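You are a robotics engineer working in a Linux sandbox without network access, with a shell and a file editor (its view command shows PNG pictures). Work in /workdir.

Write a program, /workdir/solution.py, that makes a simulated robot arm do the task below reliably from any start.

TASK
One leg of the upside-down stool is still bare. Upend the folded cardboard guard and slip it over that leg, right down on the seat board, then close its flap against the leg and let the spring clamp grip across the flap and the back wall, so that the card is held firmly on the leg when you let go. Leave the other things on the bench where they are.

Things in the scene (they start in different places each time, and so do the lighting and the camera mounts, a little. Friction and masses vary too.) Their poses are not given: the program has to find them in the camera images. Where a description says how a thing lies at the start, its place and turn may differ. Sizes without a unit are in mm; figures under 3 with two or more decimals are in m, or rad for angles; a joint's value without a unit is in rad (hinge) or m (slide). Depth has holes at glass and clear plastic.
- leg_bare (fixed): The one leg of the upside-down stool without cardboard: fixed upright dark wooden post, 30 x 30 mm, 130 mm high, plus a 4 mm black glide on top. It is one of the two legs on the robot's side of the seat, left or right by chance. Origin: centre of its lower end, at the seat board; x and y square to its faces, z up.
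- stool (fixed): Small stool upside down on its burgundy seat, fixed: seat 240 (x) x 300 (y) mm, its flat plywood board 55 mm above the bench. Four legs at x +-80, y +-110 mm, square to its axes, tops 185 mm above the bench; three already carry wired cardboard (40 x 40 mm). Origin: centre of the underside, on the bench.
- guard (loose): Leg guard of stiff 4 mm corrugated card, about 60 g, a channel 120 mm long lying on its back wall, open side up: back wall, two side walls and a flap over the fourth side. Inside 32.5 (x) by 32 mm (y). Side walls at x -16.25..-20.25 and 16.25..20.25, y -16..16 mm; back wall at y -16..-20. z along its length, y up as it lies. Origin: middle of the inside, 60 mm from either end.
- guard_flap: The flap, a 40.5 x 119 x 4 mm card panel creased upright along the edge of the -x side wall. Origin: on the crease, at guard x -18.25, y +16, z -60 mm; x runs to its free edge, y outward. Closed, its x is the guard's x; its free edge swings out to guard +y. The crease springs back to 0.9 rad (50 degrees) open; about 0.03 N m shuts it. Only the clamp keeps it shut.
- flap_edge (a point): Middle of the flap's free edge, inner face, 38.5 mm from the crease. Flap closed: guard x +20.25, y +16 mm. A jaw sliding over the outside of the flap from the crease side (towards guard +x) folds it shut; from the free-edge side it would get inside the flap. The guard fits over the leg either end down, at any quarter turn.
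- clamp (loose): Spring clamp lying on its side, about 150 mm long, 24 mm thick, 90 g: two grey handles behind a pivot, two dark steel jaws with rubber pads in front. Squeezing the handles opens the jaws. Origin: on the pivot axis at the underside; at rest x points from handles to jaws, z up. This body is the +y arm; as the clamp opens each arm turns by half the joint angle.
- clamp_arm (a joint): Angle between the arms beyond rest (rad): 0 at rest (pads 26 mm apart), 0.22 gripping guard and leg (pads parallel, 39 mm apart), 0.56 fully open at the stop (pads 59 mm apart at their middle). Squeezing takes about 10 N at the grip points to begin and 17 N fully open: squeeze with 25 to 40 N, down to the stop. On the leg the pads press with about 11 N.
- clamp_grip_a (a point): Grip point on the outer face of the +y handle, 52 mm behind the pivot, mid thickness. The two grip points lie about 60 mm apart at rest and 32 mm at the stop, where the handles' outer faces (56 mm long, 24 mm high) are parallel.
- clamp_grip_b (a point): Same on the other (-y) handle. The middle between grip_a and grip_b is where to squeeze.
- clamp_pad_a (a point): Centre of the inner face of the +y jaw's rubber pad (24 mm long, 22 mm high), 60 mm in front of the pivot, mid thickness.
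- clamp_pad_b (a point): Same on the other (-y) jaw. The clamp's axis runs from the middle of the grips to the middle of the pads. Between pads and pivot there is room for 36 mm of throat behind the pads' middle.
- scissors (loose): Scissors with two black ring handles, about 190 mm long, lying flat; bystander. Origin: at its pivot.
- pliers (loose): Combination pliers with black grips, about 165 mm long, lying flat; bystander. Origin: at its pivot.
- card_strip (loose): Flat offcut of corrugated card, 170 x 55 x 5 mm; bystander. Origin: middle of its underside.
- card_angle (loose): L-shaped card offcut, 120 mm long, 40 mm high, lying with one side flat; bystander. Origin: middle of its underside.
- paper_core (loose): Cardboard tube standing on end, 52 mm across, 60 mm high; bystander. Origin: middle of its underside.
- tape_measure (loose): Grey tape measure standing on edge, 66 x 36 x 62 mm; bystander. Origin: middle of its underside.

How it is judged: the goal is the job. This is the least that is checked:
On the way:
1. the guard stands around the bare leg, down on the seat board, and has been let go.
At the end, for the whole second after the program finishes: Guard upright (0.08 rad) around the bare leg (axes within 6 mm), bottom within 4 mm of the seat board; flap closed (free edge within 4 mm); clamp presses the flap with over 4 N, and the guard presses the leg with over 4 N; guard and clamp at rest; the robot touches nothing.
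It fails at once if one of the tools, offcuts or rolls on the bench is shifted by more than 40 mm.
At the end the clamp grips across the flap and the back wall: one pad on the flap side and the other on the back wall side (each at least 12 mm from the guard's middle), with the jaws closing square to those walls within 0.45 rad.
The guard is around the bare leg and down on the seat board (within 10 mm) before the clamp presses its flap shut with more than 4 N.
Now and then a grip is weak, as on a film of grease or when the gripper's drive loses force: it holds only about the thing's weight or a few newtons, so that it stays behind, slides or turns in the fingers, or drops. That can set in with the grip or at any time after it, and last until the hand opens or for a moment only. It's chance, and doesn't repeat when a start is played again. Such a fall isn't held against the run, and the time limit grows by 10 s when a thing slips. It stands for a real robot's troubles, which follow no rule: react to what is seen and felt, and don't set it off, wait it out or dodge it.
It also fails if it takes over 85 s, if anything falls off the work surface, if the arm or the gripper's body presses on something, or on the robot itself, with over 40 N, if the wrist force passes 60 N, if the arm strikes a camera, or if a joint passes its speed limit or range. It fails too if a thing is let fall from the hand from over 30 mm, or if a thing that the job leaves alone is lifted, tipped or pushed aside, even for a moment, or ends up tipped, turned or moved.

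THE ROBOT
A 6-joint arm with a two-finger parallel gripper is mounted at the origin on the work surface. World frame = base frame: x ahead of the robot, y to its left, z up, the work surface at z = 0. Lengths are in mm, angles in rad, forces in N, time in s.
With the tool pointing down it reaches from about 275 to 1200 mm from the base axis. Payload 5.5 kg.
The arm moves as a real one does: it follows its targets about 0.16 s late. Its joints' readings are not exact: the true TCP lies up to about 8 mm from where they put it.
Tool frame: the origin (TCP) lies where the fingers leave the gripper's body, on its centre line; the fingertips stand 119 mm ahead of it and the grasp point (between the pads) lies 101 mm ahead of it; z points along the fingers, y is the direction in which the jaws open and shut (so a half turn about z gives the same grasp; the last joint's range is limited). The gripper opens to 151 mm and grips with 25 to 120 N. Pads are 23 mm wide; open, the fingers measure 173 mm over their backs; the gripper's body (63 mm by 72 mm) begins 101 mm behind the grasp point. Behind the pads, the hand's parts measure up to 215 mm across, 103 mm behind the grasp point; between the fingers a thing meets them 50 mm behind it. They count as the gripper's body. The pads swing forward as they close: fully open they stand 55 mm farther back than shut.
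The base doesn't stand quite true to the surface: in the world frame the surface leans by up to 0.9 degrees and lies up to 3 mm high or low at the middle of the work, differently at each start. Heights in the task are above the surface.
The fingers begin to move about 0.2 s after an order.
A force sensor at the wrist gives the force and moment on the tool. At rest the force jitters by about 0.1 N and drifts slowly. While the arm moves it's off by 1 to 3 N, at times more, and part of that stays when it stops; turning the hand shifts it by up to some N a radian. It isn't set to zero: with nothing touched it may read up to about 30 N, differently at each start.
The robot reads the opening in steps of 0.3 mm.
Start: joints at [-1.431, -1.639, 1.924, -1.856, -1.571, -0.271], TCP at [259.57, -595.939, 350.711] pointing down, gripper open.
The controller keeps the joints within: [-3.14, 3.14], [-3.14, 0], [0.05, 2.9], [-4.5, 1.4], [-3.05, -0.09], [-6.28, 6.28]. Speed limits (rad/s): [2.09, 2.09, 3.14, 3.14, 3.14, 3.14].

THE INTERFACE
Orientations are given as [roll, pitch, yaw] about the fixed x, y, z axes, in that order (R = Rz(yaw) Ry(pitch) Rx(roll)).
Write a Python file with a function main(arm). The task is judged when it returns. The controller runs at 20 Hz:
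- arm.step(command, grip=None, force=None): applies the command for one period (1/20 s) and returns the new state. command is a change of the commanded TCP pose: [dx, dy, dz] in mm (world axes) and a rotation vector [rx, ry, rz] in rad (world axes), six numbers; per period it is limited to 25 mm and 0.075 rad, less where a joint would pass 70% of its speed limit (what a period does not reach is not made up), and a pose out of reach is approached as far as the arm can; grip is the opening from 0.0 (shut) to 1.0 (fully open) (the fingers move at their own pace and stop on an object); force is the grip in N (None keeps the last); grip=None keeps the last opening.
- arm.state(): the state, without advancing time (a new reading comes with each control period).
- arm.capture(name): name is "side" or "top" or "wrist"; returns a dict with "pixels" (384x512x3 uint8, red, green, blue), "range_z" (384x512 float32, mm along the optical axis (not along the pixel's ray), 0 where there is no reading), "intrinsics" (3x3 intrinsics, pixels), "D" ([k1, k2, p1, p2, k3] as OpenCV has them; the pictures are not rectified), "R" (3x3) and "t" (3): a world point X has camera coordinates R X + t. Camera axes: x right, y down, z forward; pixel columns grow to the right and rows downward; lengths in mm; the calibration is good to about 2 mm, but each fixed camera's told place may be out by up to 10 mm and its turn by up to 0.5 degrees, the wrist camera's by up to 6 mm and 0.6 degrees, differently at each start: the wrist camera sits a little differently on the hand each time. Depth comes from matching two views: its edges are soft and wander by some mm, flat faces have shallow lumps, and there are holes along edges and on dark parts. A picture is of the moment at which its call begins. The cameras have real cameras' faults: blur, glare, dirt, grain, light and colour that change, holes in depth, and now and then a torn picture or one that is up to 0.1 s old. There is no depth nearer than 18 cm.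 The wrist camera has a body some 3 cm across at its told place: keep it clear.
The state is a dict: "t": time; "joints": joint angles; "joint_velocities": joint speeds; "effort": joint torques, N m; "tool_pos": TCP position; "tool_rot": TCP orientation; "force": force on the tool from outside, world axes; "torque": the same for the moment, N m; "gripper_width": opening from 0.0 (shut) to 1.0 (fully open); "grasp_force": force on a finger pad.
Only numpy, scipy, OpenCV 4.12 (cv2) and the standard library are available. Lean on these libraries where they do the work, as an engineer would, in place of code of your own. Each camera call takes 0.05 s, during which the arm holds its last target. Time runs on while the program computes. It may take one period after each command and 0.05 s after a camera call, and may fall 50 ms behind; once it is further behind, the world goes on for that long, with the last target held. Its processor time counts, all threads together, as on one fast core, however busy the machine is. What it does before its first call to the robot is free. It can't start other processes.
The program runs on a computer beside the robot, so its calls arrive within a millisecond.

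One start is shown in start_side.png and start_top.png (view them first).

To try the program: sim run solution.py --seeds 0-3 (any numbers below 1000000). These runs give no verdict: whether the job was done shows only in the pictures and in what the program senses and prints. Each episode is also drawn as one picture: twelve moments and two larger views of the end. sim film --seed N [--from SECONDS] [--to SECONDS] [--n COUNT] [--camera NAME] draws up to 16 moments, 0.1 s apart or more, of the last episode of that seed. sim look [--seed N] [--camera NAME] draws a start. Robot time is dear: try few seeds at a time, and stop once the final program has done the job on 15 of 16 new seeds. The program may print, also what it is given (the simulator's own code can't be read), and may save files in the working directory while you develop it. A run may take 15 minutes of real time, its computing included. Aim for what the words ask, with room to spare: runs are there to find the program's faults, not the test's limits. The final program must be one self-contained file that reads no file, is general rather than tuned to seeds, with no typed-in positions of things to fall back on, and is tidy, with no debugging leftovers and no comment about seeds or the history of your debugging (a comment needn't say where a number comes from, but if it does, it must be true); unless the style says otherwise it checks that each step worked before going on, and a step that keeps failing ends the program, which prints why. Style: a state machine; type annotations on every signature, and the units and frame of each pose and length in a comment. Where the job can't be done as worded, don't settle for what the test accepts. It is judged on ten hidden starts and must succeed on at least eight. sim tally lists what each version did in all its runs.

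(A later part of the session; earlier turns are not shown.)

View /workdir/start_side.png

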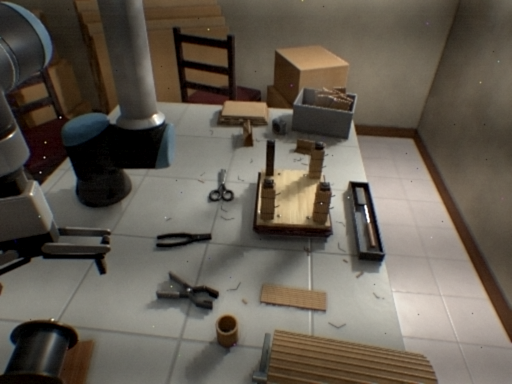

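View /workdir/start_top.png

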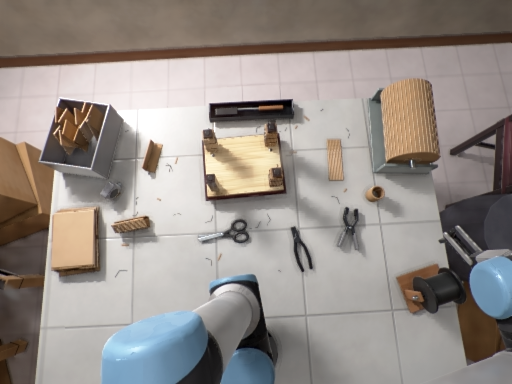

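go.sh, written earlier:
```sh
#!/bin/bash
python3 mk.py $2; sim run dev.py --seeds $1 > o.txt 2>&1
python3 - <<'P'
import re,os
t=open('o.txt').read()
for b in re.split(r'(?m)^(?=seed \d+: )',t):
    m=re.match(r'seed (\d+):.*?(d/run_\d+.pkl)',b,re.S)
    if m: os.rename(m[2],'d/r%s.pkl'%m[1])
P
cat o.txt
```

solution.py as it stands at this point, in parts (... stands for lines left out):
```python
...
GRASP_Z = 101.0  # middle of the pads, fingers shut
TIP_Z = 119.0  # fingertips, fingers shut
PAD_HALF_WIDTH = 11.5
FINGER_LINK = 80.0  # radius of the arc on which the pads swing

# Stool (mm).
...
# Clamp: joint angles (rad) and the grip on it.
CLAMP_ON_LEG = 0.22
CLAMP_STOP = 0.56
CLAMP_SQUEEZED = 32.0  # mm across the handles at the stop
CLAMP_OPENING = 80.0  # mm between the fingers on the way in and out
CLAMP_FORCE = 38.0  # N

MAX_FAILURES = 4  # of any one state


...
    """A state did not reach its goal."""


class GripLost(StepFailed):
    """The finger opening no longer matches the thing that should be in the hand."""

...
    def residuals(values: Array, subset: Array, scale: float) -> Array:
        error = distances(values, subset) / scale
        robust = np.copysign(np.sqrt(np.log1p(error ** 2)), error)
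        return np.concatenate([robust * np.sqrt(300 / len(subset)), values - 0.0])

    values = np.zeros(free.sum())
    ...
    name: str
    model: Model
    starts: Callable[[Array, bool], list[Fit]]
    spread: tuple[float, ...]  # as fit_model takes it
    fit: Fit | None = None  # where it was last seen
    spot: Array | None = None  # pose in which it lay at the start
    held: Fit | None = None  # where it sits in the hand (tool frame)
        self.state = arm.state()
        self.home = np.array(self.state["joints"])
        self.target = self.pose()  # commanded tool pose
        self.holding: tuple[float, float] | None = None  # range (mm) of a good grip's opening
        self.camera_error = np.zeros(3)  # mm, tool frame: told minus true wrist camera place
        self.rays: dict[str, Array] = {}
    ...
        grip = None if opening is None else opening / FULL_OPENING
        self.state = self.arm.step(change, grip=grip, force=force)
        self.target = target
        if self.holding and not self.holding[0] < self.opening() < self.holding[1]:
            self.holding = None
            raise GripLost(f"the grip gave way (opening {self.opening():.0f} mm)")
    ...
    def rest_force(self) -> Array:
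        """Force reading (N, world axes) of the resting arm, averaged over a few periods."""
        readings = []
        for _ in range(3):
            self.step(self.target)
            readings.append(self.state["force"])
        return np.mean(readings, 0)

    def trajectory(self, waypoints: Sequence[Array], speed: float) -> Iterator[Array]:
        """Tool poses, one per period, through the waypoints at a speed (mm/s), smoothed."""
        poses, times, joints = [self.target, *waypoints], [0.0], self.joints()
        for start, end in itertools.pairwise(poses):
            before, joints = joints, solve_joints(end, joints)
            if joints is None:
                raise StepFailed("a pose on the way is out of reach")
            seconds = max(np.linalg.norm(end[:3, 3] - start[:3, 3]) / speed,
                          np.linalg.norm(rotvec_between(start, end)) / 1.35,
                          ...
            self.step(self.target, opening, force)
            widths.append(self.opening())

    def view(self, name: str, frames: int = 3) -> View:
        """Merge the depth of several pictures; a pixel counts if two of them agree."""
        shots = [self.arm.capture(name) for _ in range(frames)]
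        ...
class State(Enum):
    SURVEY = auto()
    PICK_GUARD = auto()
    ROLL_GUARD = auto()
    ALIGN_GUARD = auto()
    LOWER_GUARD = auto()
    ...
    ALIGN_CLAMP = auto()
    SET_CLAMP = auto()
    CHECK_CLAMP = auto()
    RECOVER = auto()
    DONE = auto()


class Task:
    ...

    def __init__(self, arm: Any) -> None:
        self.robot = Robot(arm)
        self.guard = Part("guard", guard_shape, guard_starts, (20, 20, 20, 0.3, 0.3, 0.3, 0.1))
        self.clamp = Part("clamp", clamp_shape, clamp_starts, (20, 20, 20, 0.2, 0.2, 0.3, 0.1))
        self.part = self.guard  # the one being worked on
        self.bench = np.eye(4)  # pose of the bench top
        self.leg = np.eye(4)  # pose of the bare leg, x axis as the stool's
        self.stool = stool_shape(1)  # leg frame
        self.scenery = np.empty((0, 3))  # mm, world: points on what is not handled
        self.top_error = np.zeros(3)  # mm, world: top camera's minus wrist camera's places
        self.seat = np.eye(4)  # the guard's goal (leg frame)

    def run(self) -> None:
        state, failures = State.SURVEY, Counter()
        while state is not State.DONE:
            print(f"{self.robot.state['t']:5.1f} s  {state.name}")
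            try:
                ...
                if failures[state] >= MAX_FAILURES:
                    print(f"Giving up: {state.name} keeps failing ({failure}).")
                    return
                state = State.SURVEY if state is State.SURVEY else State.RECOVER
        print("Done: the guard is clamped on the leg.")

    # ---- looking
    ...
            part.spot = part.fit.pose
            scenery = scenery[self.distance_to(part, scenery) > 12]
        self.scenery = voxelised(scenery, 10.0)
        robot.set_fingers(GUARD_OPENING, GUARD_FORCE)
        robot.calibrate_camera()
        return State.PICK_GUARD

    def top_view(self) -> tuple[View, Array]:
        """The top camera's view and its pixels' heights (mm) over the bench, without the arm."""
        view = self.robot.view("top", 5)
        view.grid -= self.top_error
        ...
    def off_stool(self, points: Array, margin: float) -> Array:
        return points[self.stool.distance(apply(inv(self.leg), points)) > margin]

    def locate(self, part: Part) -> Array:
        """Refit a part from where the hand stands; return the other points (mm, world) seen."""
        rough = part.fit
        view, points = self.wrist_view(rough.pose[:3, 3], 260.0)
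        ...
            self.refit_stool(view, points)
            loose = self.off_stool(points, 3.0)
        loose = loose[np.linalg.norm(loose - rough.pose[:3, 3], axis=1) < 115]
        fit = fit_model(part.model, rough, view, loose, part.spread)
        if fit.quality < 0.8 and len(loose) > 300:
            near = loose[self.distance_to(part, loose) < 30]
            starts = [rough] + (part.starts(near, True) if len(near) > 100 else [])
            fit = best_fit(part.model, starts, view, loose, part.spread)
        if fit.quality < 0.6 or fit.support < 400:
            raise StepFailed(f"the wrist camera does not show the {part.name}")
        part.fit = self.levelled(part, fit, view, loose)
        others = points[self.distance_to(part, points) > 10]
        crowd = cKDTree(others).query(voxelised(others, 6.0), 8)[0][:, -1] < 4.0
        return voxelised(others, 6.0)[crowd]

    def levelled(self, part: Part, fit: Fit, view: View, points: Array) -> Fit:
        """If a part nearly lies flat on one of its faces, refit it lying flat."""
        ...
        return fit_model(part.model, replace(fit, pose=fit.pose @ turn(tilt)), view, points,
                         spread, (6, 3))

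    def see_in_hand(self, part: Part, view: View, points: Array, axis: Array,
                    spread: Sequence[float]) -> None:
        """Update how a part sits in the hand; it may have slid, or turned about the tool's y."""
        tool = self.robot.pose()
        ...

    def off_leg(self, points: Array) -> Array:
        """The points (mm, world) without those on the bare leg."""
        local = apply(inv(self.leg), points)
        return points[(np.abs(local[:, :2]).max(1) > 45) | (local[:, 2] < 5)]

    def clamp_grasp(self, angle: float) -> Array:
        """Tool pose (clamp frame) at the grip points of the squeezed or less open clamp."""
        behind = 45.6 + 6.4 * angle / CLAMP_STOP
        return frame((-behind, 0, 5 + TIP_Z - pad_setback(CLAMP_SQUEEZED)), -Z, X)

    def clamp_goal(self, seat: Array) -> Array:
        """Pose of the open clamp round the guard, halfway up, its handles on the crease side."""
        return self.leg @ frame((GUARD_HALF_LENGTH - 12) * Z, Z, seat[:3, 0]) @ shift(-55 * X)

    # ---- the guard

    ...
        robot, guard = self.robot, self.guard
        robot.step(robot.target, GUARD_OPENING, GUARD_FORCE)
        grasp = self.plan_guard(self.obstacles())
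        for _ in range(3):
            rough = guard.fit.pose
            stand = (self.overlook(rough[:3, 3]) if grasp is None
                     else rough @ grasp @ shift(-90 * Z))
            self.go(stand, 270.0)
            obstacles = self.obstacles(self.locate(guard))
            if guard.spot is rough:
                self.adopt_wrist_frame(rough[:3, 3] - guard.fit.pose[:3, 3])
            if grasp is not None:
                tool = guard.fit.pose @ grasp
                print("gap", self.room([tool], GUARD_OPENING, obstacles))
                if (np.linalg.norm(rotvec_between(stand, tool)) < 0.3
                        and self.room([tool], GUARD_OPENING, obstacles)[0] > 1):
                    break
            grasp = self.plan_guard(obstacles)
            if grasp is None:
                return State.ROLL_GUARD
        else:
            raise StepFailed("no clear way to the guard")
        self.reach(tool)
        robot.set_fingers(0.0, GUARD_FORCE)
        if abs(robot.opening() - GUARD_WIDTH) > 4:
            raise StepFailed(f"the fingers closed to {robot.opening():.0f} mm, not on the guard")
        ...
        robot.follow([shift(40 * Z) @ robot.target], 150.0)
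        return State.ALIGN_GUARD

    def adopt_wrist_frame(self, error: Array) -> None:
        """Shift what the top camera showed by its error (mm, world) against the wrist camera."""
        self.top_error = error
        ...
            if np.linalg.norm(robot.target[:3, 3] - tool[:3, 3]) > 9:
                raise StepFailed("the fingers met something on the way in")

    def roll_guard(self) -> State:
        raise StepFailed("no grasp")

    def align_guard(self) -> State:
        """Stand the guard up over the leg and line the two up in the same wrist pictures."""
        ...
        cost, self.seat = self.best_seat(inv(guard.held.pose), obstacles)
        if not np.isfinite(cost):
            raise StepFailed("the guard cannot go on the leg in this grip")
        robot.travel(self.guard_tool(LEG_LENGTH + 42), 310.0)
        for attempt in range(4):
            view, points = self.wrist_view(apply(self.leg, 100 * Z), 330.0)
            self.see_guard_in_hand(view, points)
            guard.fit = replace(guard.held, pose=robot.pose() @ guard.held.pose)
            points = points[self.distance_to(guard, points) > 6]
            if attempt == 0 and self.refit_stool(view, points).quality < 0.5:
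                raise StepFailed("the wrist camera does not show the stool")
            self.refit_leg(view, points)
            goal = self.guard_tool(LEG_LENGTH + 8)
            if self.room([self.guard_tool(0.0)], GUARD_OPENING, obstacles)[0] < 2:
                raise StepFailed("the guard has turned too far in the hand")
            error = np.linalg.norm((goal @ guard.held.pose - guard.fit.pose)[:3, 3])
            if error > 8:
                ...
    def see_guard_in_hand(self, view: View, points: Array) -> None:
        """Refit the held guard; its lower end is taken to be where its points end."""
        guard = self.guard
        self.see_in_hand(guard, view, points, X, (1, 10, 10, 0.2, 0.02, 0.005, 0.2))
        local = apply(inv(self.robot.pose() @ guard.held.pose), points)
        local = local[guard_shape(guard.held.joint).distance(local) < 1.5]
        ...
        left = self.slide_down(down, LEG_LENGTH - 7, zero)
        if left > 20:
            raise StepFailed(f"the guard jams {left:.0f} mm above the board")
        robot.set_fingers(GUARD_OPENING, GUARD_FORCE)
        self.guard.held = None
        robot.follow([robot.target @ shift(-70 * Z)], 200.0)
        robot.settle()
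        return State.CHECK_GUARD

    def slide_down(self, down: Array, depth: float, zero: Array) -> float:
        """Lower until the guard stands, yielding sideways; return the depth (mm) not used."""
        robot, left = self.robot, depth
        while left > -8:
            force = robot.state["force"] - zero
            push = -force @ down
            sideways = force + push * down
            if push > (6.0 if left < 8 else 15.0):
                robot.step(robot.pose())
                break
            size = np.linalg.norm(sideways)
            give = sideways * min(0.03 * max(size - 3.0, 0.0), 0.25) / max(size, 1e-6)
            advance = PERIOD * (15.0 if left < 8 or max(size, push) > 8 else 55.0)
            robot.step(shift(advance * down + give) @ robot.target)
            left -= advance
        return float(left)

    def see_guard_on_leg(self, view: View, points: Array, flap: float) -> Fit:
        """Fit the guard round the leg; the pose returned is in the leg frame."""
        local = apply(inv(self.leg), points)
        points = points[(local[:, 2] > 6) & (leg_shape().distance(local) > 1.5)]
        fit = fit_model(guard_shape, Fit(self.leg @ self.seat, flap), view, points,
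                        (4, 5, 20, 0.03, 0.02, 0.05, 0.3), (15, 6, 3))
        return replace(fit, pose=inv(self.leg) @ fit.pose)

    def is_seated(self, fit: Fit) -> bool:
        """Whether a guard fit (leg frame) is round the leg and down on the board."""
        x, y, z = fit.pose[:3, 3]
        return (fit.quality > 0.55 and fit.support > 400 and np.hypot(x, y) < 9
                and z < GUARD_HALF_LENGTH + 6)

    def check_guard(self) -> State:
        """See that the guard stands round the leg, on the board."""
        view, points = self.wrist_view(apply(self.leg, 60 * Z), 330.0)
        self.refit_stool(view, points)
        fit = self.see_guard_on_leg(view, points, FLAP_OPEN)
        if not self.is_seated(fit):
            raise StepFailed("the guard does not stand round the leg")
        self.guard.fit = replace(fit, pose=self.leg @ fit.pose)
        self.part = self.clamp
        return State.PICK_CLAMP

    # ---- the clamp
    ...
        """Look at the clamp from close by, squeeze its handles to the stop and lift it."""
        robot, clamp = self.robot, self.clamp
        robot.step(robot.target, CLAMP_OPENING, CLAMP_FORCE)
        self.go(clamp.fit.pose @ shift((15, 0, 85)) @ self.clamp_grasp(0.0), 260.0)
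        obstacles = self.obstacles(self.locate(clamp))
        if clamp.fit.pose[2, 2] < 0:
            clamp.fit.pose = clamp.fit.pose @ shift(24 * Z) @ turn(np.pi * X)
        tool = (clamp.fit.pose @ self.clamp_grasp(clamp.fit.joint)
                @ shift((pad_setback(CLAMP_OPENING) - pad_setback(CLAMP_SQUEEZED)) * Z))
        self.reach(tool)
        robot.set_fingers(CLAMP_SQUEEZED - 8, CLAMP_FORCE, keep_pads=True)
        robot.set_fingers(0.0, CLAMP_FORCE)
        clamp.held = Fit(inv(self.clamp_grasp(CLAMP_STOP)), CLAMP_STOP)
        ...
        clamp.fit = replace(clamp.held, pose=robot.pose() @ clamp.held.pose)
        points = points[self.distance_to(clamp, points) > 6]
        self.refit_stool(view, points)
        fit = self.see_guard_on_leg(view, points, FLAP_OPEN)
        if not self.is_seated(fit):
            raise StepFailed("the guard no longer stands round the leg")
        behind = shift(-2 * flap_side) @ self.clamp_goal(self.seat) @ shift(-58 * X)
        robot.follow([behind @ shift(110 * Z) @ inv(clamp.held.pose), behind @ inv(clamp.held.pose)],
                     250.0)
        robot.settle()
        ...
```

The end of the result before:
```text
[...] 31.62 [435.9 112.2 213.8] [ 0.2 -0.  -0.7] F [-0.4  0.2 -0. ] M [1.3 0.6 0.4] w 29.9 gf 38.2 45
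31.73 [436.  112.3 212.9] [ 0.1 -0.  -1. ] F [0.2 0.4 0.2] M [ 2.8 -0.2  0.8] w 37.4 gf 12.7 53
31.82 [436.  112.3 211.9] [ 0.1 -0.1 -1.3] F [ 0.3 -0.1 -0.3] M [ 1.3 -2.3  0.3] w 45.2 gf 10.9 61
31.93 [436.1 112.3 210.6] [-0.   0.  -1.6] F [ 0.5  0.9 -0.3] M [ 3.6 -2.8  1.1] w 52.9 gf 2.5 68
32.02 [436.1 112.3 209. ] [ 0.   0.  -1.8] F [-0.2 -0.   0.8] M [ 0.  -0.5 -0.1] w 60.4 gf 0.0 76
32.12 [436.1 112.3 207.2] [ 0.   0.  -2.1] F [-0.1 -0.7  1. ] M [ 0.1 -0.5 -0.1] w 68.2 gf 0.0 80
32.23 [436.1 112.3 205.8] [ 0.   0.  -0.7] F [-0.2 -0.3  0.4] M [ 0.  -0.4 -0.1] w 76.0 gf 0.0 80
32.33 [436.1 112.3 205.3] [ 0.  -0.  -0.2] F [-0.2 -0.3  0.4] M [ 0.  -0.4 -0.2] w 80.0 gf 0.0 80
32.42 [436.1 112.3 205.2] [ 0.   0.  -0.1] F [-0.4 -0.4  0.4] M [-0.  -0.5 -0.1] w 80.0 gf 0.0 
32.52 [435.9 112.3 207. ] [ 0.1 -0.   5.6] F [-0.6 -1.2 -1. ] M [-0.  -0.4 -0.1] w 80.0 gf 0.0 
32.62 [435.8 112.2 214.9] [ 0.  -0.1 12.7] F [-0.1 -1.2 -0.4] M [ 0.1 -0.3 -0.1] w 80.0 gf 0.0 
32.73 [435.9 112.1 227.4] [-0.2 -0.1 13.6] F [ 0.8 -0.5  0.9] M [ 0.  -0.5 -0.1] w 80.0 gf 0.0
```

```bash
cd /workdir; python3 - <<'E'
s=open('solution.py').read()
def rep(a,b,n=1):
    global s
    assert s.count(a)>=1,a
    s=s.replace(a,b)
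rep('''class GripLost(StepFailed):''','''class NotSeen(StepFailed):
    """A thing is not where it was expected."""


class GripLost(StepFailed):''')
rep('''    spread: tuple[float, ...]  # as fit_model takes it
''','''    opening: float  # mm between the fingers on the way in and out
    force: float  # N, of the grip
    width: float  # mm between the fingers when it is held properly
''')
rep('''        self.guard = Part("guard", guard_shape, guard_starts, (20, 20, 20, 0.3, 0.3, 0.3, 0.1))
        self.clamp = Part("clamp", clamp_shape, clamp_starts, (20, 20, 20, 0.2, 0.2, 0.3, 0.1))
''','''        self.guard = Part("guard", guard_shape, guard_starts, GUARD_OPENING, GUARD_FORCE,
                          GUARD_WIDTH)
        self.clamp = Part("clamp", clamp_shape, clamp_starts, CLAMP_OPENING, CLAMP_FORCE,
                          CLAMP_SQUEEZED)
''')
rep("part.spread","ANY_POSE")
rep('''MAX_FAILURES =''','''ANY_POSE = (20, 20, 20, 0.3, 0.3, 0.3, 0.1)  # spread of a rough pose, as fit_model takes it
MAX_FAILURES =''')
rep("CLAMP_SQUEEZED = 32.0  # mm across the handles at the stop","CLAMP_SQUEEZED = 31.0  # mm across the handles at the stop")
rep("    ROLL_GUARD = auto()","    RELAY_GUARD = auto()")
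rep("State.ROLL_GUARD","State.RELAY_GUARD")
rep("    RECOVER = auto()\n","    RECOVER = auto()\n    SEARCH = auto()\n")
rep('''        self.seat = np.eye(4)  # the guard's goal (leg frame)
''','''        self.seat = np.eye(4)  # the guard's goal (leg frame)
        self.lookout: Array | None = None  # tool pose from which the seated guard is seen
        self.picked_at = np.eye(4)  # tool pose of the latest grip
        self.failure = State.SURVEY, StepFailed()  # the latest state that failed, and why
''')
rep('''                state = State.SURVEY if state is State.SURVEY else State.RECOVER
''','''                if state not in (State.SURVEY, State.RECOVER):
                    self.failure, state = (state, failure), State.RECOVER
''')
rep('raise StepFailed(f"the wrist camera does not show the {part.name}")','raise NotSeen(f"the wrist camera does not show the {part.name}")')
rep("part: Part, view: View, points: Array, axis: Array,\n                    spread","part: Part, view: View, points: Array, spread")
rep("view, points, X, (1,","view, points, (1,")
rep("                         Y, (8, 1,","                         (8, 1,")
rep('''                print("gap", self.room([tool], GUARD_OPENING, obstacles))\n''','')
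rep("values - 0.0]","values]")
a=s.index("        self.reach(tool)\n        robot.set_fingers(0.0, GUARD_FORCE)"); b=s.index("    def adopt_wrist_frame")
s=s[:a]+'''        self.take_guard(grasp, GUARD_WIDTH)
        return State.ALIGN_GUARD

    def take_guard(self, grasp: Array, width: float) -> None:
        """Grip the guard at a tool pose (guard frame) where it is width (mm) across; lift it."""
        robot, guard = self.robot, self.guard
        self.reach(guard.fit.pose @ grasp)
        guard.held, self.picked_at = Fit(inv(grasp), FLAP_OPEN), robot.target
        robot.set_fingers(0.0, GUARD_FORCE)
        robot.hold(width)
        self.lift_guard()

    def lift_guard(self) -> None:
        """Raise the held guard off the ground, or right off the leg if it is near that."""
        x, y, z = apply(inv(self.leg), (self.robot.target @ self.guard.held.pose)[:3, 3])
        rise = max(LEG_LENGTH + 85 - z, 10.0) if np.hypot(x, y) < 40 else 40.0
        self.robot.follow([shift(rise * self.leg[:3, 2]) @ self.robot.target], 150.0)

'''+s[b:]
rep('''    def view(self, name''','''    def grips(self, width: float) -> bool:
        """Whether the fingers are about width (mm) apart."""
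        return abs(self.opening() - width) < GRIP_TOLERANCE

    def hold(self, width: float) -> None:
        """Check that the fingers are closed on something width (mm) across, now and from now on."""
        if not self.grips(width):
            raise StepFailed(f"the fingers closed to {self.opening():.0f} mm, not {width:.0f} mm")
        self.holding = width

    def view(self, name''')
rep("self.holding: tuple[float, float] | None = None  # range (mm) of a good grip's opening","self.holding: float | None = None  # opening (mm) that the grip has to keep")
rep("if self.holding and not self.holding[0] < self.opening() < self.holding[1]:","if self.holding is not None and not self.grips(self.holding):")
rep("FINGER_LINK = 80.0","GRIP_TOLERANCE = 5.0  # on the opening\nFINGER_LINK = 80.0")
rep('''    def roll_guard(self) -> State:
        raise StepFailed("no grasp")
''','''    def relay_grasps(self) -> Iterator[tuple[Array, float]]:
        """Tool poses (guard frame) for moving a lying guard, each with its width (mm) there."""
        up = self.guard.fit.pose[2, :3]  # world z in the guard frame
        level = unit(up * (1, 1, 0))
        for sign in (1, -1):
            if up[1] > 0.7:
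                yield (frame(5 * Y, -Y, sign * Z) @ shift((pad_setback(GUARD_WIDTH) - GRASP_Z) * Z),
                       GUARD_WIDTH)
            for slant in (-0.75, -0.4, 0.0, 0.4, 0.75):
                back = apply(turn(slant * Z), level)
                pads = frame(10 * level, -back, sign * np.cross(Z, back))
                length = 2 * GUARD_HALF_LENGTH
                yield pads @ shift((pad_setback(length) - GRASP_Z) * Z), length

    def relay_guard(self) -> State:
        """Take a guard that lies badly back to its first place, turning its open side up."""
        robot, guard = self.robot, self.guard
        obstacles, options = self.obstacles(self.surroundings), []
        for grasp, width in self.relay_grasps() if abs(guard.fit.pose[2, 2]) < 0.8 else ():
            tool = guard.fit.pose @ grasp
            if self.room([tool, tool @ shift(-70 * Z)], width + 18, obstacles)[0] < 1:
                continue
            for flip, roll in itertools.product((0, np.pi), (0, np.pi / 2, -np.pi / 2)):
                rest = guard.spot @ turn(flip * Y) @ turn(roll * Z)
                if (rest @ grasp)[2, 2] < -0.64:
                    gap, seconds = self.room([tool, rest @ grasp], width + 18, obstacles)
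                    if gap > 1:
                        options.append((seconds + 30 / gap + 10 * abs(roll), grasp, width, rest))
        if not options:
            raise StepFailed("the guard lies where the hand cannot take it")
        _, grasp, width, rest = min(options, key=lambda option: option[0])
        robot.step(robot.target, width + 18, GUARD_FORCE)
        self.go(guard.fit.pose @ grasp @ shift(-70 * Z), 220.0)
        self.locate(guard)
        self.take_guard(grasp, width)
        self.put_down(shift(6 * Z) @ rest @ grasp, 25.0, width + 18)
        guard.fit = Fit(rest, FLAP_OPEN)
        return State.PICK_GUARD
''')
rep("            obstacles = self.obstacles(self.locate(guard))\n","            self.locate(guard)\n            obstacles = self.obstacles(self.surroundings)\n")
rep("        obstacles = self.obstacles(self.locate(clamp))\n","        self.locate(clamp)\n")
rep('''    def locate(self, part: Part) -> Array:
        """Refit a part from where the hand stands; return the other points (mm, world) seen."""''','''    def locate(self, part: Part) -> None:
        """Refit a part from where the hand stands, and note what is around it."""''')
rep('''        crowd = cKDTree(others).query(voxelised(others, 6.0), 8)[0][:, -1] < 4.0
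        return voxelised(others, 6.0)[crowd]
''','''        sparse = voxelised(others, 6.0)
        self.surroundings = sparse[cKDTree(others).query(sparse, 8)[0][:, -1] < 4.0]
''')
rep('''        self.top_error = np.zeros(3)''','''        self.surroundings = np.empty((0, 3))  # mm, world: points lately seen around the part
        self.top_error = np.zeros(3)''')
# align guard
rep('''        robot.travel(self.guard_tool(LEG_LENGTH + 42), 310.0)
''','''        planned = guard.held.pose
        self.lookout = self.guard_tool(0.0) @ shift(-70 * Z)
        self.go(self.guard_tool(LEG_LENGTH + 42), 310.0)
''')
rep('''            guard.fit = replace(guard.held, pose=robot.pose() @ guard.held.pose)
            points = points[self.distance_to(guard, points) > 6]
''','''            if np.linalg.norm(rotvec_between(planned, guard.held.pose)) > 0.3:
                raise StepFailed("the guard has turned in the hand")
            guard.fit = replace(guard.held, pose=robot.pose() @ guard.held.pose)
            points = points[self.distance_to(guard, points) > 6]
''')
rep('''                raise StepFailed("the guard has turned too far in the hand")''','''                raise StepFailed("the hand has no room at the leg in this grip")''')
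rep('''        robot.set_fingers(GUARD_OPENING, GUARD_FORCE)
        self.guard.held = None
        robot.follow([robot.target @ shift(-70 * Z)], 200.0)
        robot.settle()
        return State.CHECK_GUARD
''','''        self.let_go(GUARD_OPENING)
        return State.CHECK_GUARD
''')
rep('''        while left > -8:
            force = robot.state["force"] - zero
            push = -force @ down
            sideways = force + push * down
            if push > (6.0 if left < 8 else 15.0):''','''        while left > -5:
            force = robot.state["force"] - zero
            push = -force @ down
            sideways = force + push * down
            if push > (5.0 if left < 3 else 14.0):''')
rep('''PERIOD * (15.0 if left < 8 or max(size, push) > 8 else 55.0)''','''PERIOD * (15.0 if max(size, push) > 8 else np.clip(7 * (left - 2), 6, 55))''')
rep('''        """See that the guard stands round the leg, on the board."""
''','''        """See that the guard stands round the leg, on the board."""
        self.go(self.lookout, 270.0)
''')
a=s.index("    def see_guard_on_leg"); b=s.index("    def check_guard")
s=s[:a]+s[b:]
rep('''        fit = self.see_guard_on_leg(view, points, FLAP_OPEN)
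        if not self.is_seated(fit):
            raise StepFailed("the guard does not stand round the leg")
        self.guard.fit = replace(fit, pose=self.leg @ fit.pose)
        self.part = self.clamp
''','''        local = apply(inv(self.leg), points)
        points = points[(local[:, 2] > 6) & (leg_shape().distance(local) > 1.5)]
        fit = fit_model(guard_shape, Fit(self.leg @ self.seat, FLAP_OPEN), view, points,
                        (4, 5, 20, 0.03, 0.02, 0.05, 0.3), (15, 6, 3))
        x, y, z = apply(inv(self.leg), fit.pose[:3, 3])
        if fit.quality < 0.6 or fit.support < 800 or np.hypot(x, y) > 9:
            raise NotSeen("the guard does not stand round the leg")
        self.guard.fit = fit
        if z > GUARD_HALF_LENGTH + 4:
            raise StepFailed("the guard is stuck above the board")
        self.part = self.clamp
''')
a=s.index("        robot.set_fingers(CLAMP_SQUEEZED - 8"); 
s=s[:a]+'''        clamp.held, self.picked_at = Fit(inv(self.clamp_grasp(CLAMP_STOP)), CLAMP_STOP), robot.target
        robot.set_fingers(CLAMP_SQUEEZED - 8, CLAMP_FORCE, keep_pads=True)
        robot.hold(CLAMP_SQUEEZED)
        robot.step(robot.target, 0.0)
        self.lift_clamp()
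        return State.ALIGN_CLAMP

    def lift_clamp(self) -> None:
        """Raise the held clamp, first drawing its jaws back if they are round the guard."""
        robot = self.robot
        pose = robot.target @ self.clamp.held.pose
        x, y, _ = apply(inv(pose), apply(self.leg, GUARD_HALF_LENGTH * Z))
        if abs(y) < 25 and 0 < x < 110:
            robot.follow([shift((x - 115) * pose[:3, 0]) @ robot.target], 80.0)
        robot.follow([shift(40 * Z) @ robot.target], 150.0)

    def align_clamp(self) -> State:
        """Look at the clamp in the hand and at the stool, then come down behind the crease."""
        robot, clamp = self.robot, self.clamp
        planned = clamp.held.pose
        robot.travel(self.clamp_goal(self.seat) @ shift((35, 85, 125)) @ inv(planned), 250.0)
        view, points = self.wrist_view(apply(self.leg, 100 * Z), 330.0)
        self.see_in_hand(clamp, view, self.off_guard(points), (8, 1, 8, 0.01, 0.2, 0.01, 0.02))
        pads = apply(inv(clamp.held.pose), GRASP_Z * Z)
        if (np.linalg.norm(rotvec_between(planned, clamp.held.pose)) > 0.4
                or not (-75 < pads[0] < -28 and -5 < pads[2] < 36)):
            raise StepFailed("the clamp has slipped in the hand")
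        clamp.fit = replace(clamp.held, pose=robot.pose() @ clamp.held.pose)
        if self.refit_stool(view, points[self.distance_to(clamp, points) > 6]).quality < 0.5:
            raise StepFailed("the wrist camera does not show the stool")
        behind = shift(-2 * self.leg[:3, :3] @ self.seat[:3, 1]) @ self.clamp_goal(self.seat)
        robot.follow([behind @ shift((-58, 0, height)) @ inv(clamp.held.pose)
                      for height in (115, 0)], 250.0)
        robot.settle()
        return State.SET_CLAMP

    def off_guard(self, points: Array) -> Array:
        """The points (mm, world) that lie neither on the stool nor on the seated guard."""
        local = apply(inv(self.leg @ self.seat), points)
        return self.off_stool(points[guard_shape(0.0).distance(local) > 2], 5.0)

    def set_clamp(self) -> State:
        """Slide the jaws over flap and back wall, let them close and take the hand away."""
        robot = self.robot
        tool = self.clamp_goal(self.seat) @ inv(self.clamp.held.pose)
        if robot.probe(tool, 45.0, robot.rest_force(), 12.0):
            raise StepFailed("the clamp's jaws catch on the guard")
        self.let_go(CLAMP_OPENING)
        return State.CHECK_CLAMP

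    def check_clamp(self) -> State:
        """See that the clamp sits across the closed flap and the back wall."""
        goal = self.clamp_goal(self.seat)
        self.robot.follow([goal @ shift((25, 0, 115)) @ self.clamp_grasp(0.0)], 250.0)
        self.robot.settle()
        view, points = self.wrist_view(apply(self.leg, 60 * Z), 330.0)
        self.refit_stool(view, points)
        fit = fit_model(clamp_shape, Fit(goal, CLAMP_ON_LEG), view, self.off_guard(points),
                        (10, 5, 15, 0.1, 0.2, 0.1, 0.1))
        if fit.quality < 0.55 or fit.support < 400:
            raise NotSeen("the clamp is not on the guard")
        self.clamp.fit = fit
        on_guard = inv(self.leg @ self.seat) @ fit.pose
        x, y, _ = apply(on_guard, np.array([60.0, 0.0, 12.0]))  # mm: between the pads
        print("FINAL", x, y, _, fit.joint, on_guard[:3, 0])
        if (abs(fit.joint - CLAMP_ON_LEG) > 0.07 or abs(x) > 12 or abs(y) > 6
                or abs(on_guard[1, 0]) > 0.25):
            raise StepFailed("the clamp sits badly on the guard")
        return State.DONE

    # ---- after a failure

    def let_go(self, opening: float) -> None:
        """Open the fingers to an opening (mm) and draw the hand back along its axis."""
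        robot = self.robot
        robot.set_fingers(opening, self.part.force, keep_pads=self.part is self.clamp)
        self.part.held = None
        robot.follow([robot.target @ shift(-60 * Z)], 150.0)

    def put_down(self, tool: Array, search: float, opening: float) -> None:
        """Lower the held part to a tool pose, feeling for the bench from search (mm) above."""
        robot = self.robot
        robot.holding = None
        self.go(shift(search * Z) @ tool, 310.0)
        robot.probe(shift(-3 * Z) @ tool, 30.0, robot.rest_force(), 8.0)
        self.let_go(opening)

    def set_aside(self, part: Part) -> None:
        """Put a badly held part down where it first lay, so that it can be gripped afresh."""
        robot = self.robot
        opening = min(max(part.opening, robot.opening() + 18), FULL_OPENING)
        rise = robot.pose()[:3, 3] - self.picked_at[:3, 3]
        if np.linalg.norm(rise[:2]) < 15:
            self.put_down(self.picked_at, max(rise[2], 0.0), opening)
            return
        rests = [part.spot @ turn(flip * Y) for flip in (0, np.pi) if part is self.guard or not flip]
        if part is self.guard:
            rests += [rest @ shift(40 * Y) @ turn(end * np.pi / 2 * X)
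                      for rest in rests for end in (1, -1)]
        options = []
        for rest in rests:
            tool = rest @ inv(part.held.pose)
            gap, seconds = self.room([tool], opening, self.obstacles())
            options.append((seconds + 100 * max(tool[2, 2] + 0.68, 0) + 50 * (gap < 2), rest))
        rest = min(options, key=lambda option: option[0])[1]
        tool = rest @ inv(part.held.pose)
        excess = np.arccos(np.clip(-tool[2, 2], -1, 1)) - 0.85
        if excess > 0:
            pads = shift(apply(tool, GRASP_Z * Z))
            tool = pads @ turn(excess * unit(np.cross(Z, tool[:3, 2]))) @ inv(pads) @ tool
        self.put_down(tool, 30.0 + 130 * max(excess, 0.0), opening)
        part.fit = Fit(rest, part.fit.joint if part is self.guard else 0.0)

    def recover(self) -> State:
        """Free the hand or resume with what it holds, depending on what went wrong."""
        robot, part = self.robot, self.part
        state, failure = self.failure
        pick, align, check = ((State.PICK_GUARD, State.ALIGN_GUARD, State.CHECK_GUARD)
                              if part is self.guard
                              else (State.PICK_CLAMP, State.ALIGN_CLAMP, State.CHECK_CLAMP))
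        robot.holding = None
        robot.settle()
        if part.held is None:
            robot.follow([shift(30 * Z) @ robot.target], 150.0)
            if state is State.SEARCH and part is self.guard and self.lookout is not None:
                return check
            return State.SEARCH if isinstance(failure, NotSeen) else pick
        robot.set_fingers(0.0, part.force)
        at_leg = state in (State.LOWER_GUARD, State.SET_CLAMP)
        if robot.grips(part.width) and (at_leg or isinstance(failure, GripLost)):
            robot.hold(part.width)
            (self.lift_guard if part is self.guard else self.lift_clamp)()
            return align
        place = robot.pose() @ part.held.pose
        if state is State.LOWER_GUARD or (
                at_leg and np.linalg.norm((place - self.clamp_goal(self.seat))[:3, 3]) < 12):
            self.let_go(part.opening)
            return check
        if robot.opening() > 8:
            if at_leg:
                self.lift_clamp()
            self.set_aside(part)
            return pick
        self.let_go(part.opening)
        if np.linalg.norm((place - part.fit.pose)[:2, 3]) < 25 and state is not align:
            return pick
        return State.SEARCH

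    def search(self) -> State:
        """Clear the top camera's view and take what is new on the bench for the lost part."""
        robot, part = self.robot, self.part
        robot.travel(tool_pose(robot.home), 290.0)
        view, height = self.top_view()
        new = height > 14
        points = view.grid[new]
        other = self.clamp if part is self.guard else self.guard
        new[new] = ((cKDTree(self.scenery).query(points)[0] > 13)
                    & (self.distance_to(other, points) > 12))
        largest = max(blobs(view, new, 25), key=len, default=None)
        if largest is None:
            raise NotSeen(f"the top camera does not show the {part.name}")
        points = view.grid[new]
        points = points[np.linalg.norm(points - largest.mean(0), axis=1) < 100]
        part.fit = best_fit(part.model, part.starts(points, True), view, points, ANY_POSE, 6.0)
        return State.PICK_GUARD if part is self.guard else State.PICK_CLAMP


def main(arm: Any) -> None:
    Task(arm).run()
'''
rep('''        self.go(clamp.fit.pose @ shift((15, 0, 85)) @ self.clamp_grasp(0.0), 260.0)
        self.locate(clamp)
        if clamp.fit.pose[2, 2] < 0:
            clamp.fit.pose = clamp.fit.pose @ shift(24 * Z) @ turn(np.pi * X)
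        tool = (clamp.fit.pose @ self.clamp_grasp(clamp.fit.joint)
                @ shift((pad_setback(CLAMP_OPENING) - pad_setback(CLAMP_SQUEEZED)) * Z))
''','''        for _ in range(3):
            rough = self.clamp_tool()
            stand = (shift(85 * Z) @ rough @ shift(15 * X) if rough[2, 2] < -0.8
                     else self.overlook(clamp.fit.pose[:3, 3]))
            self.go(stand, 260.0)
            self.locate(clamp)
            tool = self.clamp_tool()
            if np.linalg.norm(rotvec_between(stand, tool)) < 0.4:
                break
        else:
            raise StepFailed("the clamp does not lie on its side")
''')
rep('''    def lift_clamp(self)''','''    def clamp_tool(self) -> Array:
        """Tool pose at which the open fingers stand beside the clamp's grip points."""
        fit = self.clamp.fit
        if fit.pose[2, 2] < 0:
            fit.pose = fit.pose @ shift(24 * Z) @ turn(np.pi * X)
        swing = pad_setback(CLAMP_OPENING) - pad_setback(CLAMP_SQUEEZED)
        return fit.pose @ self.clamp_grasp(fit.joint) @ shift(swing * Z)

    def lift_clamp(self)''')
open('solution.py','w').write(s)
E
cat > probe.py <<'E'
def setup(T):
    sd=T.slide_down
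    def slide(down,depth,zero):
        r=T.robot; r.settle(); st=r.target; ax=T.leg[:3,:3]@T.seat[:3,0]; res=[]
        z=r.rest_force(); m0=r.state['torque']
        for sg in (1,-1):
            xs=[];fs=[]
            for i in range(1,30):
                r.step(shift(sg*ax*i*0.15)@st); f=(r.state['force']-z)@ax
                xs.append((r.pose()[:3,3]-st[:3,3])@ax); fs.append(f)
                if abs(f)>4: break
            xs=np.array(xs);fs=np.array(fs); k=abs(fs)>1.0
            res.append(np.polyval(np.polyfit(fs[k],xs[k],1),0) if k.sum()>2 else np.nan)
            r.step(st); r.wait(0.3)
        h=T.guard.held.pose; b=apply(h,np.array([0,0,-60*T.seat[2,2]]))
        print('  PROBE limits',np.array(res),'centre %.2f'%np.mean(res),' held bottom along guard x %.2f'%(b[1]*np.sign(h[1,0])),'sign',np.sign(h[1,0]),'roll %.2f'%np.degrees(h[1,2]))
        return sd(down,depth,zero)
    T.slide_down=slide
E
./go.sh 0-5 probe.py | grep -v "fit <\|d/run"
```

```text
seed 0: ran (39.5 s, 1.65 s of it while the program computed)
  peaks (forces smoothed over 0.04 s; joint_speed as a share of its limit): {'wrist_N': 9.94, 'joint_speed': 0.4}
  printed:
      0.0 s  SURVEY
      0.9 s  PICK_GUARD
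          fit guard_shape d [-13.78 -14.16   0.38] deg [0.15 0.09 4.51] j 0.80 n 2933 q 0.99
          fit guard_shape d [-0.05  0.29  0.09] deg [ 0.01 -0.08  0.1 ] j 0.84 n 2906 q 0.98
      7.8 s  ALIGN_GUARD
          fit guard_shape d [-0.62 -0.29 -0.36] deg [-0.31  0.34  0.07] j 0.74 n 7566 q 0.99
          fit leg_shape   d [0.08 0.48 0.  ] deg [-0.  0.  0.] j 0.00 n 2247 q 0.99
          fit guard_shape d [-0.23 -0.17 -1.52] deg [-0.12  0.16  0.13] j 0.73 n 7604 q 0.99
          fit leg_shape   d [-0.26  0.2   0.  ] deg [-0.  0.  0.] j 0.00 n 2370 q 0.99
     12.4 s  LOWER_GUARD
      PROBE limits [-0.07 -2.35] centre -1.21  held bottom along guard x -1.36 sign 1.0 roll 0.50
     20.2 s  CHECK_GUARD
          fit guard_shape d [ 0.84 -2.52  0.57] deg [-0.17  0.11  1.85] j 0.87 n 3762 q 0.97
     20.9 s  PICK_CLAMP
          fit clamp_shape d [ 0.45 10.04  3.14] deg [0.09 0.16 0.29] j -0.00 n 3544 q 0.99
          fit clamp_shape d [ 0.08 -0.23  0.01] deg [-0.03  0.87  0.11] j 0.00 n 3470 q 0.97
     28.7 s  ALIGN_CLAMP
          fit clamp_shape d [ 1.59 -0.16 -1.03] deg [0.01 0.48 0.04] j 0.57 n 6001 q 0.97
     33.4 s  SET_CLAMP
     36.6 s  CHECK_CLAMP
          fit clamp_shape d [-4.59  0.5  -1.4 ] deg [0.16 0.33 0.18] j 0.23 n 1907 q 0.96
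    FINAL -0.14634974006981594 0.5945672173103479 -2.9014382044947684 0.2258294193863492 [ 1.    0.01 -0.01]
    Done: the guard is clamped on the leg.
    cam [-3.38  2.12 -3.54] top [13.59  4.77 13.28] t 37.6417
seed 1: ran (39.39 s, 2.04 s of it while the program computed)
  peaks (forces smoothed over 0.04 s; joint_speed as a share of its limit): {'wrist_N': 8.93, 'joint_speed': 0.6}
  printed:
      0.0 s  SURVEY
      0.9 s  PICK_GUARD
          fit guard_shape d [ 5.41 -2.43  3.94] deg [-0.27 -0.04  6.14] j 0.81 n 3264 q 0.99
          fit guard_shape d [-0.38 -0.15 -0.04] deg [-0.06 -0.02  0.13] j 0.84 n 3203 q 0.97
      7.2 s  ALIGN_GUARD
          fit guard_shape d [-0.68  0.05 -0.81] deg [-0.11  0.01  0.15] j 0.73 n 7321 q 0.99
          fit leg_shape   d [0.09 0.67 0.  ] deg [-0. -0.  0.] j 0.00 n 2233 q 0.99
          fit guard_shape d [-0.21 -0.09 -1.89] deg [-0.21  0.43  0.16] j 0.73 n 7351 q 0.99
          fit leg_shape   d [-0.1   0.01  0.  ] deg [-0. -0.  0.] j 0.00 n 2335 q 0.99
     12.2 s  LOWER_GUARD
      PROBE limits [ 0.01 -0.81] centre -0.40  held bottom along guard x -1.34 sign 1.0 roll 0.44
     20.0 s  CHECK_GUARD
          fit guard_shape d [ 1.4  -1.57 -0.08] deg [-0.18 -0.02  3.31] j 0.84 n 3506 q 0.98
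     20.7 s  PICK_CLAMP
          fit clamp_shape d [ -4.97 -12.82  -3.95] deg [-0.6   2.49 -0.58] j -0.01 n 2893 q 0.97
          fit clamp_shape d [-0.02 -0.11 -0.1 ] deg [ 0.15  0.84 -0.25] j -0.01 n 2827 q 0.95
     28.6 s  ALIGN_CLAMP
          fit clamp_shape d [ 1.18 -0.26 -0.88] deg [-0.23  0.62  0.27] j 0.57 n 5949 q 0.97
     33.2 s  SET_CLAMP
     36.4 s  CHECK_CLAMP
          fit clamp_shape d [-3.91  0.09 -1.06] deg [ 0.15  0.06 -0.31] j 0.24 n 1907 q 0.98
    FINAL -0.1101444498547508 -0.3252980402351852 -1.576380618904663 0.23569620826336068 [ 1.  0. -0.]
    Done: the guard is clamped on the leg.
    cam [-2.59 -3.18 -3.32] top [-3.59  5.04  3.01] t 37.375
seed 2: ran (47.77 s, 2.17 s of it while the program computed)
  peaks (forces smoothed over 0.04 s; joint_speed as a share of its limit): {'wrist_N': 18.3, 'joint_speed': 0.54}
  printed:
      0.0 s  SURVEY
      1.1 s  PICK_GUARD
          fit guard_shape d [-12.22 -16.29  -6.22] deg [1.7  0.92 0.43] j 0.85 n 2895 q 0.96
          fit guard_shape d [-0.65 -0.76  0.09] deg [-0.06 -0.24  0.07] j 0.84 n 2885 q 0.95
          fit guard_shape d [-1.69  0.05  6.53] deg [-0.25 -0.56  1.25] j 0.83 n 3530 q 0.99
          fit guard_shape d [0.02 0.22 0.14] deg [0.13 0.12 0.07] j 0.84 n 3506 q 0.99
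     12.2 s  ALIGN_GUARD
          fit guard_shape d [-1.43 -1.26 -0.66] deg [ 0.32 -1.29  0.1 ] j 0.27 n 8296 q 1.00
          fit leg_shape   d [0.56 0.03 0.  ] deg [ 0. -0. -0.] j 0.00 n 2726 q 0.99
          fit guard_shape d [-0.16 -0.04  1.42] deg [ 0.06 -0.34  0.1 ] j 0.27 n 8331 q 0.99
          fit leg_shape   d [0.29 0.06 0.  ] deg [ 0. -0. -0.] j 0.00 n 2769 q 0.99
     17.0 s  LOWER_GUARD
      PROBE limits [ 0.79 -1.35] centre -0.28  held bottom along guard x -3.28 sign -1.0 roll 1.63
     28.3 s  CHECK_GUARD
          fit guard_shape d [ 0.54 -0.45  0.13] deg [ 0.17 -0.03  0.73] j 0.86 n 3874 q 0.99
     28.8 s  PICK_CLAMP
          fit clamp_shape d [-0.44  3.53  3.27] deg [-0.81  1.9   0.04] j 0.01 n 3405 q 0.99
          fit clamp_shape d [-0.06 -0.13  0.05] deg [-0.05  0.92 -0.03] j 0.01 n 3320 q 0.96
     37.7 s  ALIGN_CLAMP
          fit clamp_shape d [ 1.39  0.45 -0.78] deg [0.21 0.5  0.55] j 0.57 n 5919 q 0.97
     41.9 s  SET_CLAMP
     45.1 s  CHECK_CLAMP
          fit clamp_shape d [-3.26  0.31 -1.19] deg [-0.23  0.28 -0.29] j 0.24 n 1879 q 0.97
    FINAL 0.16990926726645483 0.5869923265064264 0.7496300481547564 0.23887798793471743 [1.   0.   0.01]
    Done: the guard is clamped on the leg.
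    cam [-4.81  2.1  -0.69] top [14.18  2.54 16.93] t 46.1333
seed 3: ran (37.5 s, 1.5 s of it while the program computed)
  peaks (forces smoothed over 0.04 s; joint_speed as a share of its limit): {'wrist_N': 12.69, 'joint_speed': 0.48}
  printed:
      0.0 s  SURVEY
      0.9 s  PICK_GUARD
          fit guard_shape d [ -8.87 -10.27  -4.47] deg [ 1.27 -0.28  4.1 ] j 0.80 n 3089 q 0.99
          fit guard_shape d [ 0.01 -0.    0.09] deg [-0.07  0.04  0.14] j 0.85 n 3061 q 0.98
      7.4 s  ALIGN_GUARD
          fit guard_shape d [-0.61 -0.14  0.08] deg [-0.34  0.14  0.13] j 0.74 n 7330 q 0.99
          fit leg_shape   d [-0.01 -0.07  0.  ] deg [-0. -0.  0.] j 0.00 n 2087 q 0.99
          fit guard_shape d [-0.22 -0.01 -1.62] deg [-0.14  0.23  0.17] j 0.73 n 7412 q 0.99
          fit leg_shape   d [ 0.1   0.23 -0.  ] deg [-0. -0.  0.] j 0.00 n 2254 q 0.99
     11.8 s  LOWER_GUARD
      PROBE limits [-0.15 -0.42] centre -0.29  held bottom along guard x -1.22 sign 1.0 roll 0.37
     19.4 s  CHECK_GUARD
          fit guard_shape d [ 0.66 -2.15  0.57] deg [ 0.13 -0.15  1.66] j 0.87 n 3650 q 0.97
     20.0 s  PICK_CLAMP
          fit clamp_shape d [ 1.82  4.42 -3.68] deg [0.49 2.16 0.55] j 0.01 n 3210 q 0.98
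          fit clamp_shape d [-0.06  0.04  0.03] deg [-0.02  0.93  0.32] j 0.01 n 3132 q 0.96
     27.0 s  ALIGN_CLAMP
          fit clamp_shape d [ 1.8  -0.26 -0.69] deg [ 0.05  0.62 -0.04] j 0.57 n 5555 q 0.97
     31.6 s  SET_CLAMP
     34.8 s  CHECK_CLAMP
          fit clamp_shape d [-3.98  0.84 -1.25] deg [-0.04  0.29 -0.13] j 0.23 n 1881 q 0.97
    FINAL 1.034127137221013 -0.1426497780940861 -1.5314489883780862 0.2278692276921248 [ 1.   -0.   -0.01]
    Done: the guard is clamped on the leg.
    cam [ 0.1   0.8  -4.33] top [ 7.23 -7.05 10.07] t 35.825
seed 4: ran (40.0 s, 2.45 s of it while the program computed)
  peaks (forces smoothed over 0.04 s; joint_speed as a share of its limit): {'wrist_N': 11.52, 'joint_speed': 0.42}
  printed:
      0.0 s  SURVEY
      0.9 s  PICK_GUARD
          fit guard_shape d [ 4.27 -2.72 -2.02] deg [0.92 0.18 0.69] j 0.83 n 4009 q 0.99
          fit guard_shape d [-0.14  0.15  0.13] deg [0.04 0.07 0.1 ] j 0.85 n 3987 q 0.99
      6.3 s  ALIGN_GUARD
          fit guard_shape d [-0.97 -5.77 -2.3 ] deg [ 6.89 -0.06 -0.01] j 0.19 n 8009 q 1.00
          fit leg_shape   d [ 0.03 -0.21  0.  ] deg [0. 0. 0.] j 0.00 n 2114 q 0.99
          fit guard_shape d [-0.27 -0.14  1.86] deg [ 0.12 -0.35  0.  ] j 0.19 n 8113 q 0.99
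          fit leg_shape   d [-0.62  0.22 -0.  ] deg [0. 0. 0.] j 0.00 n 2727 q 0.99
     11.1 s  LOWER_GUARD
      PROBE limits [-0.1  -0.65] centre -0.38  held bottom along guard x -1.66 sign -1.0 roll 0.41
     20.2 s  CHECK_GUARD
          fit guard_shape d [ 0.15 -1.19  0.14] deg [ 0.09 -0.09  1.2 ] j 0.85 n 4396 q 0.99
     21.0 s  PICK_CLAMP
          fit clamp_shape d [-5.93 -6.22  2.75] deg [-0.16  0.78  0.32] j 0.01 n 3093 q 0.98
          fit clamp_shape d [-0.17  0.14 -0.03] deg [ 0.07  0.76 -0.56] j 0.01 n 3028 q 0.95
     28.9 s  ALIGN_CLAMP
          fit clamp_shape d [ 1.16 -0.22 -0.6 ] deg [-0.16  0.59  0.25] j 0.57 n 5746 q 0.97
     33.6 s  SET_CLAMP
     36.8 s  CHECK_CLAMP
          fit clamp_shape d [-3.69 -3.77 -2.  ] deg [-0.28 -0.8  -1.89] j 0.23 n 1809 q 0.96
    FINAL 1.826327307844032 0.17730443297673215 0.652288632733729 0.22666692208694875 [ 1.    0.03 -0.02]
    Done: the guard is clamped on the leg.
    cam [0.23 1.02 1.93] top [-3.14 -3.3   2.56] t 37.8333
seed 5: ran (38.57 s, 1.77 s of it while the program computed)
  peaks (forces smoothed over 0.04 s; joint_speed as a share of its limit): {'wrist_N': 11.97, 'joint_speed': 0.6}
  printed:
      0.0 s  SURVEY
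      0.9 s  PICK_GUARD
          fit guard_shape d [-1.99 -0.74 -9.97] deg [ 0.74 -0.44  7.36] j 0.81 n 3016 q 0.98
          fit guard_shape d [-0.13  0.22 -0.04] deg [0.   0.03 0.11] j 0.84 n 2989 q 0.97
      7.5 s  ALIGN_GUARD
          fit guard_shape d [-0.73 -0.47 -0.51] deg [-0.38  0.17  0.22] j 0.75 n 7319 q 0.99
          fit leg_shape   d [ 0.05 -1.1   0.  ] deg [-0.  0. -0.] j 0.00 n 2038 q 1.00
          fit guard_shape d [-0.04 -0.08 -2.15] deg [ 0.03 -0.    0.23] j 0.75 n 7325 q 0.99
          fit leg_shape   d [-0.04  0.01 -0.  ] deg [-0.  0. -0.] j 0.00 n 1997 q 0.99
     12.3 s  LOWER_GUARD
      PROBE limits [ 0.   -2.08] centre -1.04  held bottom along guard x -0.93 sign 1.0 roll 0.16
     20.0 s  CHECK_GUARD
          fit guard_shape d [-0.34 -1.64  0.5 ] deg [ 0.05 -0.22  2.49] j 0.86 n 3506 q 0.98
     20.6 s  PICK_CLAMP
          fit clamp_shape d [ -9.25 -14.09   1.41] deg [0.84 2.21 0.5 ] j -0.00 n 2923 q 0.98
          fit clamp_shape d [ 0.06  0.27 -0.1 ] deg [ 0.11  0.77 -0.34] j 0.01 n 2860 q 0.96
     28.2 s  ALIGN_CLAMP
          fit clamp_shape d [ 0.94  0.18 -0.72] deg [0.02 0.68 0.3 ] j 0.57 n 5746 q 0.98
     32.7 s  SET_CLAMP
     35.9 s  CHECK_CLAMP
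          fit clamp_shape d [-4.3   0.06 -1.37] deg [-0.07  0.06 -0.04] j 0.22 n 1802 q 0.96
    FINAL 0.07284744316165614 -0.04665271688257057 -1.6716815494880812 0.2202655941697811 [ 1. -0. -0.]
    Done: the guard is clamped on the leg.
    cam [4.05 2.63 0.53] top [  1.98 -10.06   0.24] t 36.925
seed 0 drawn, picture: /workdir/pics/film_31_0.png
seed 1 drawn, picture: /workdir/pics/film_31_1.png
seed 2 drawn, picture: /workdir/pics/film_31_2.png
seed 3 drawn, picture: /workdir/pics/film_31_3.png
seed 4 drawn, picture: /workdir/pics/film_31_4.png
seed 5 drawn, picture: /workdir/pics/film_31_5.png
6 run
```

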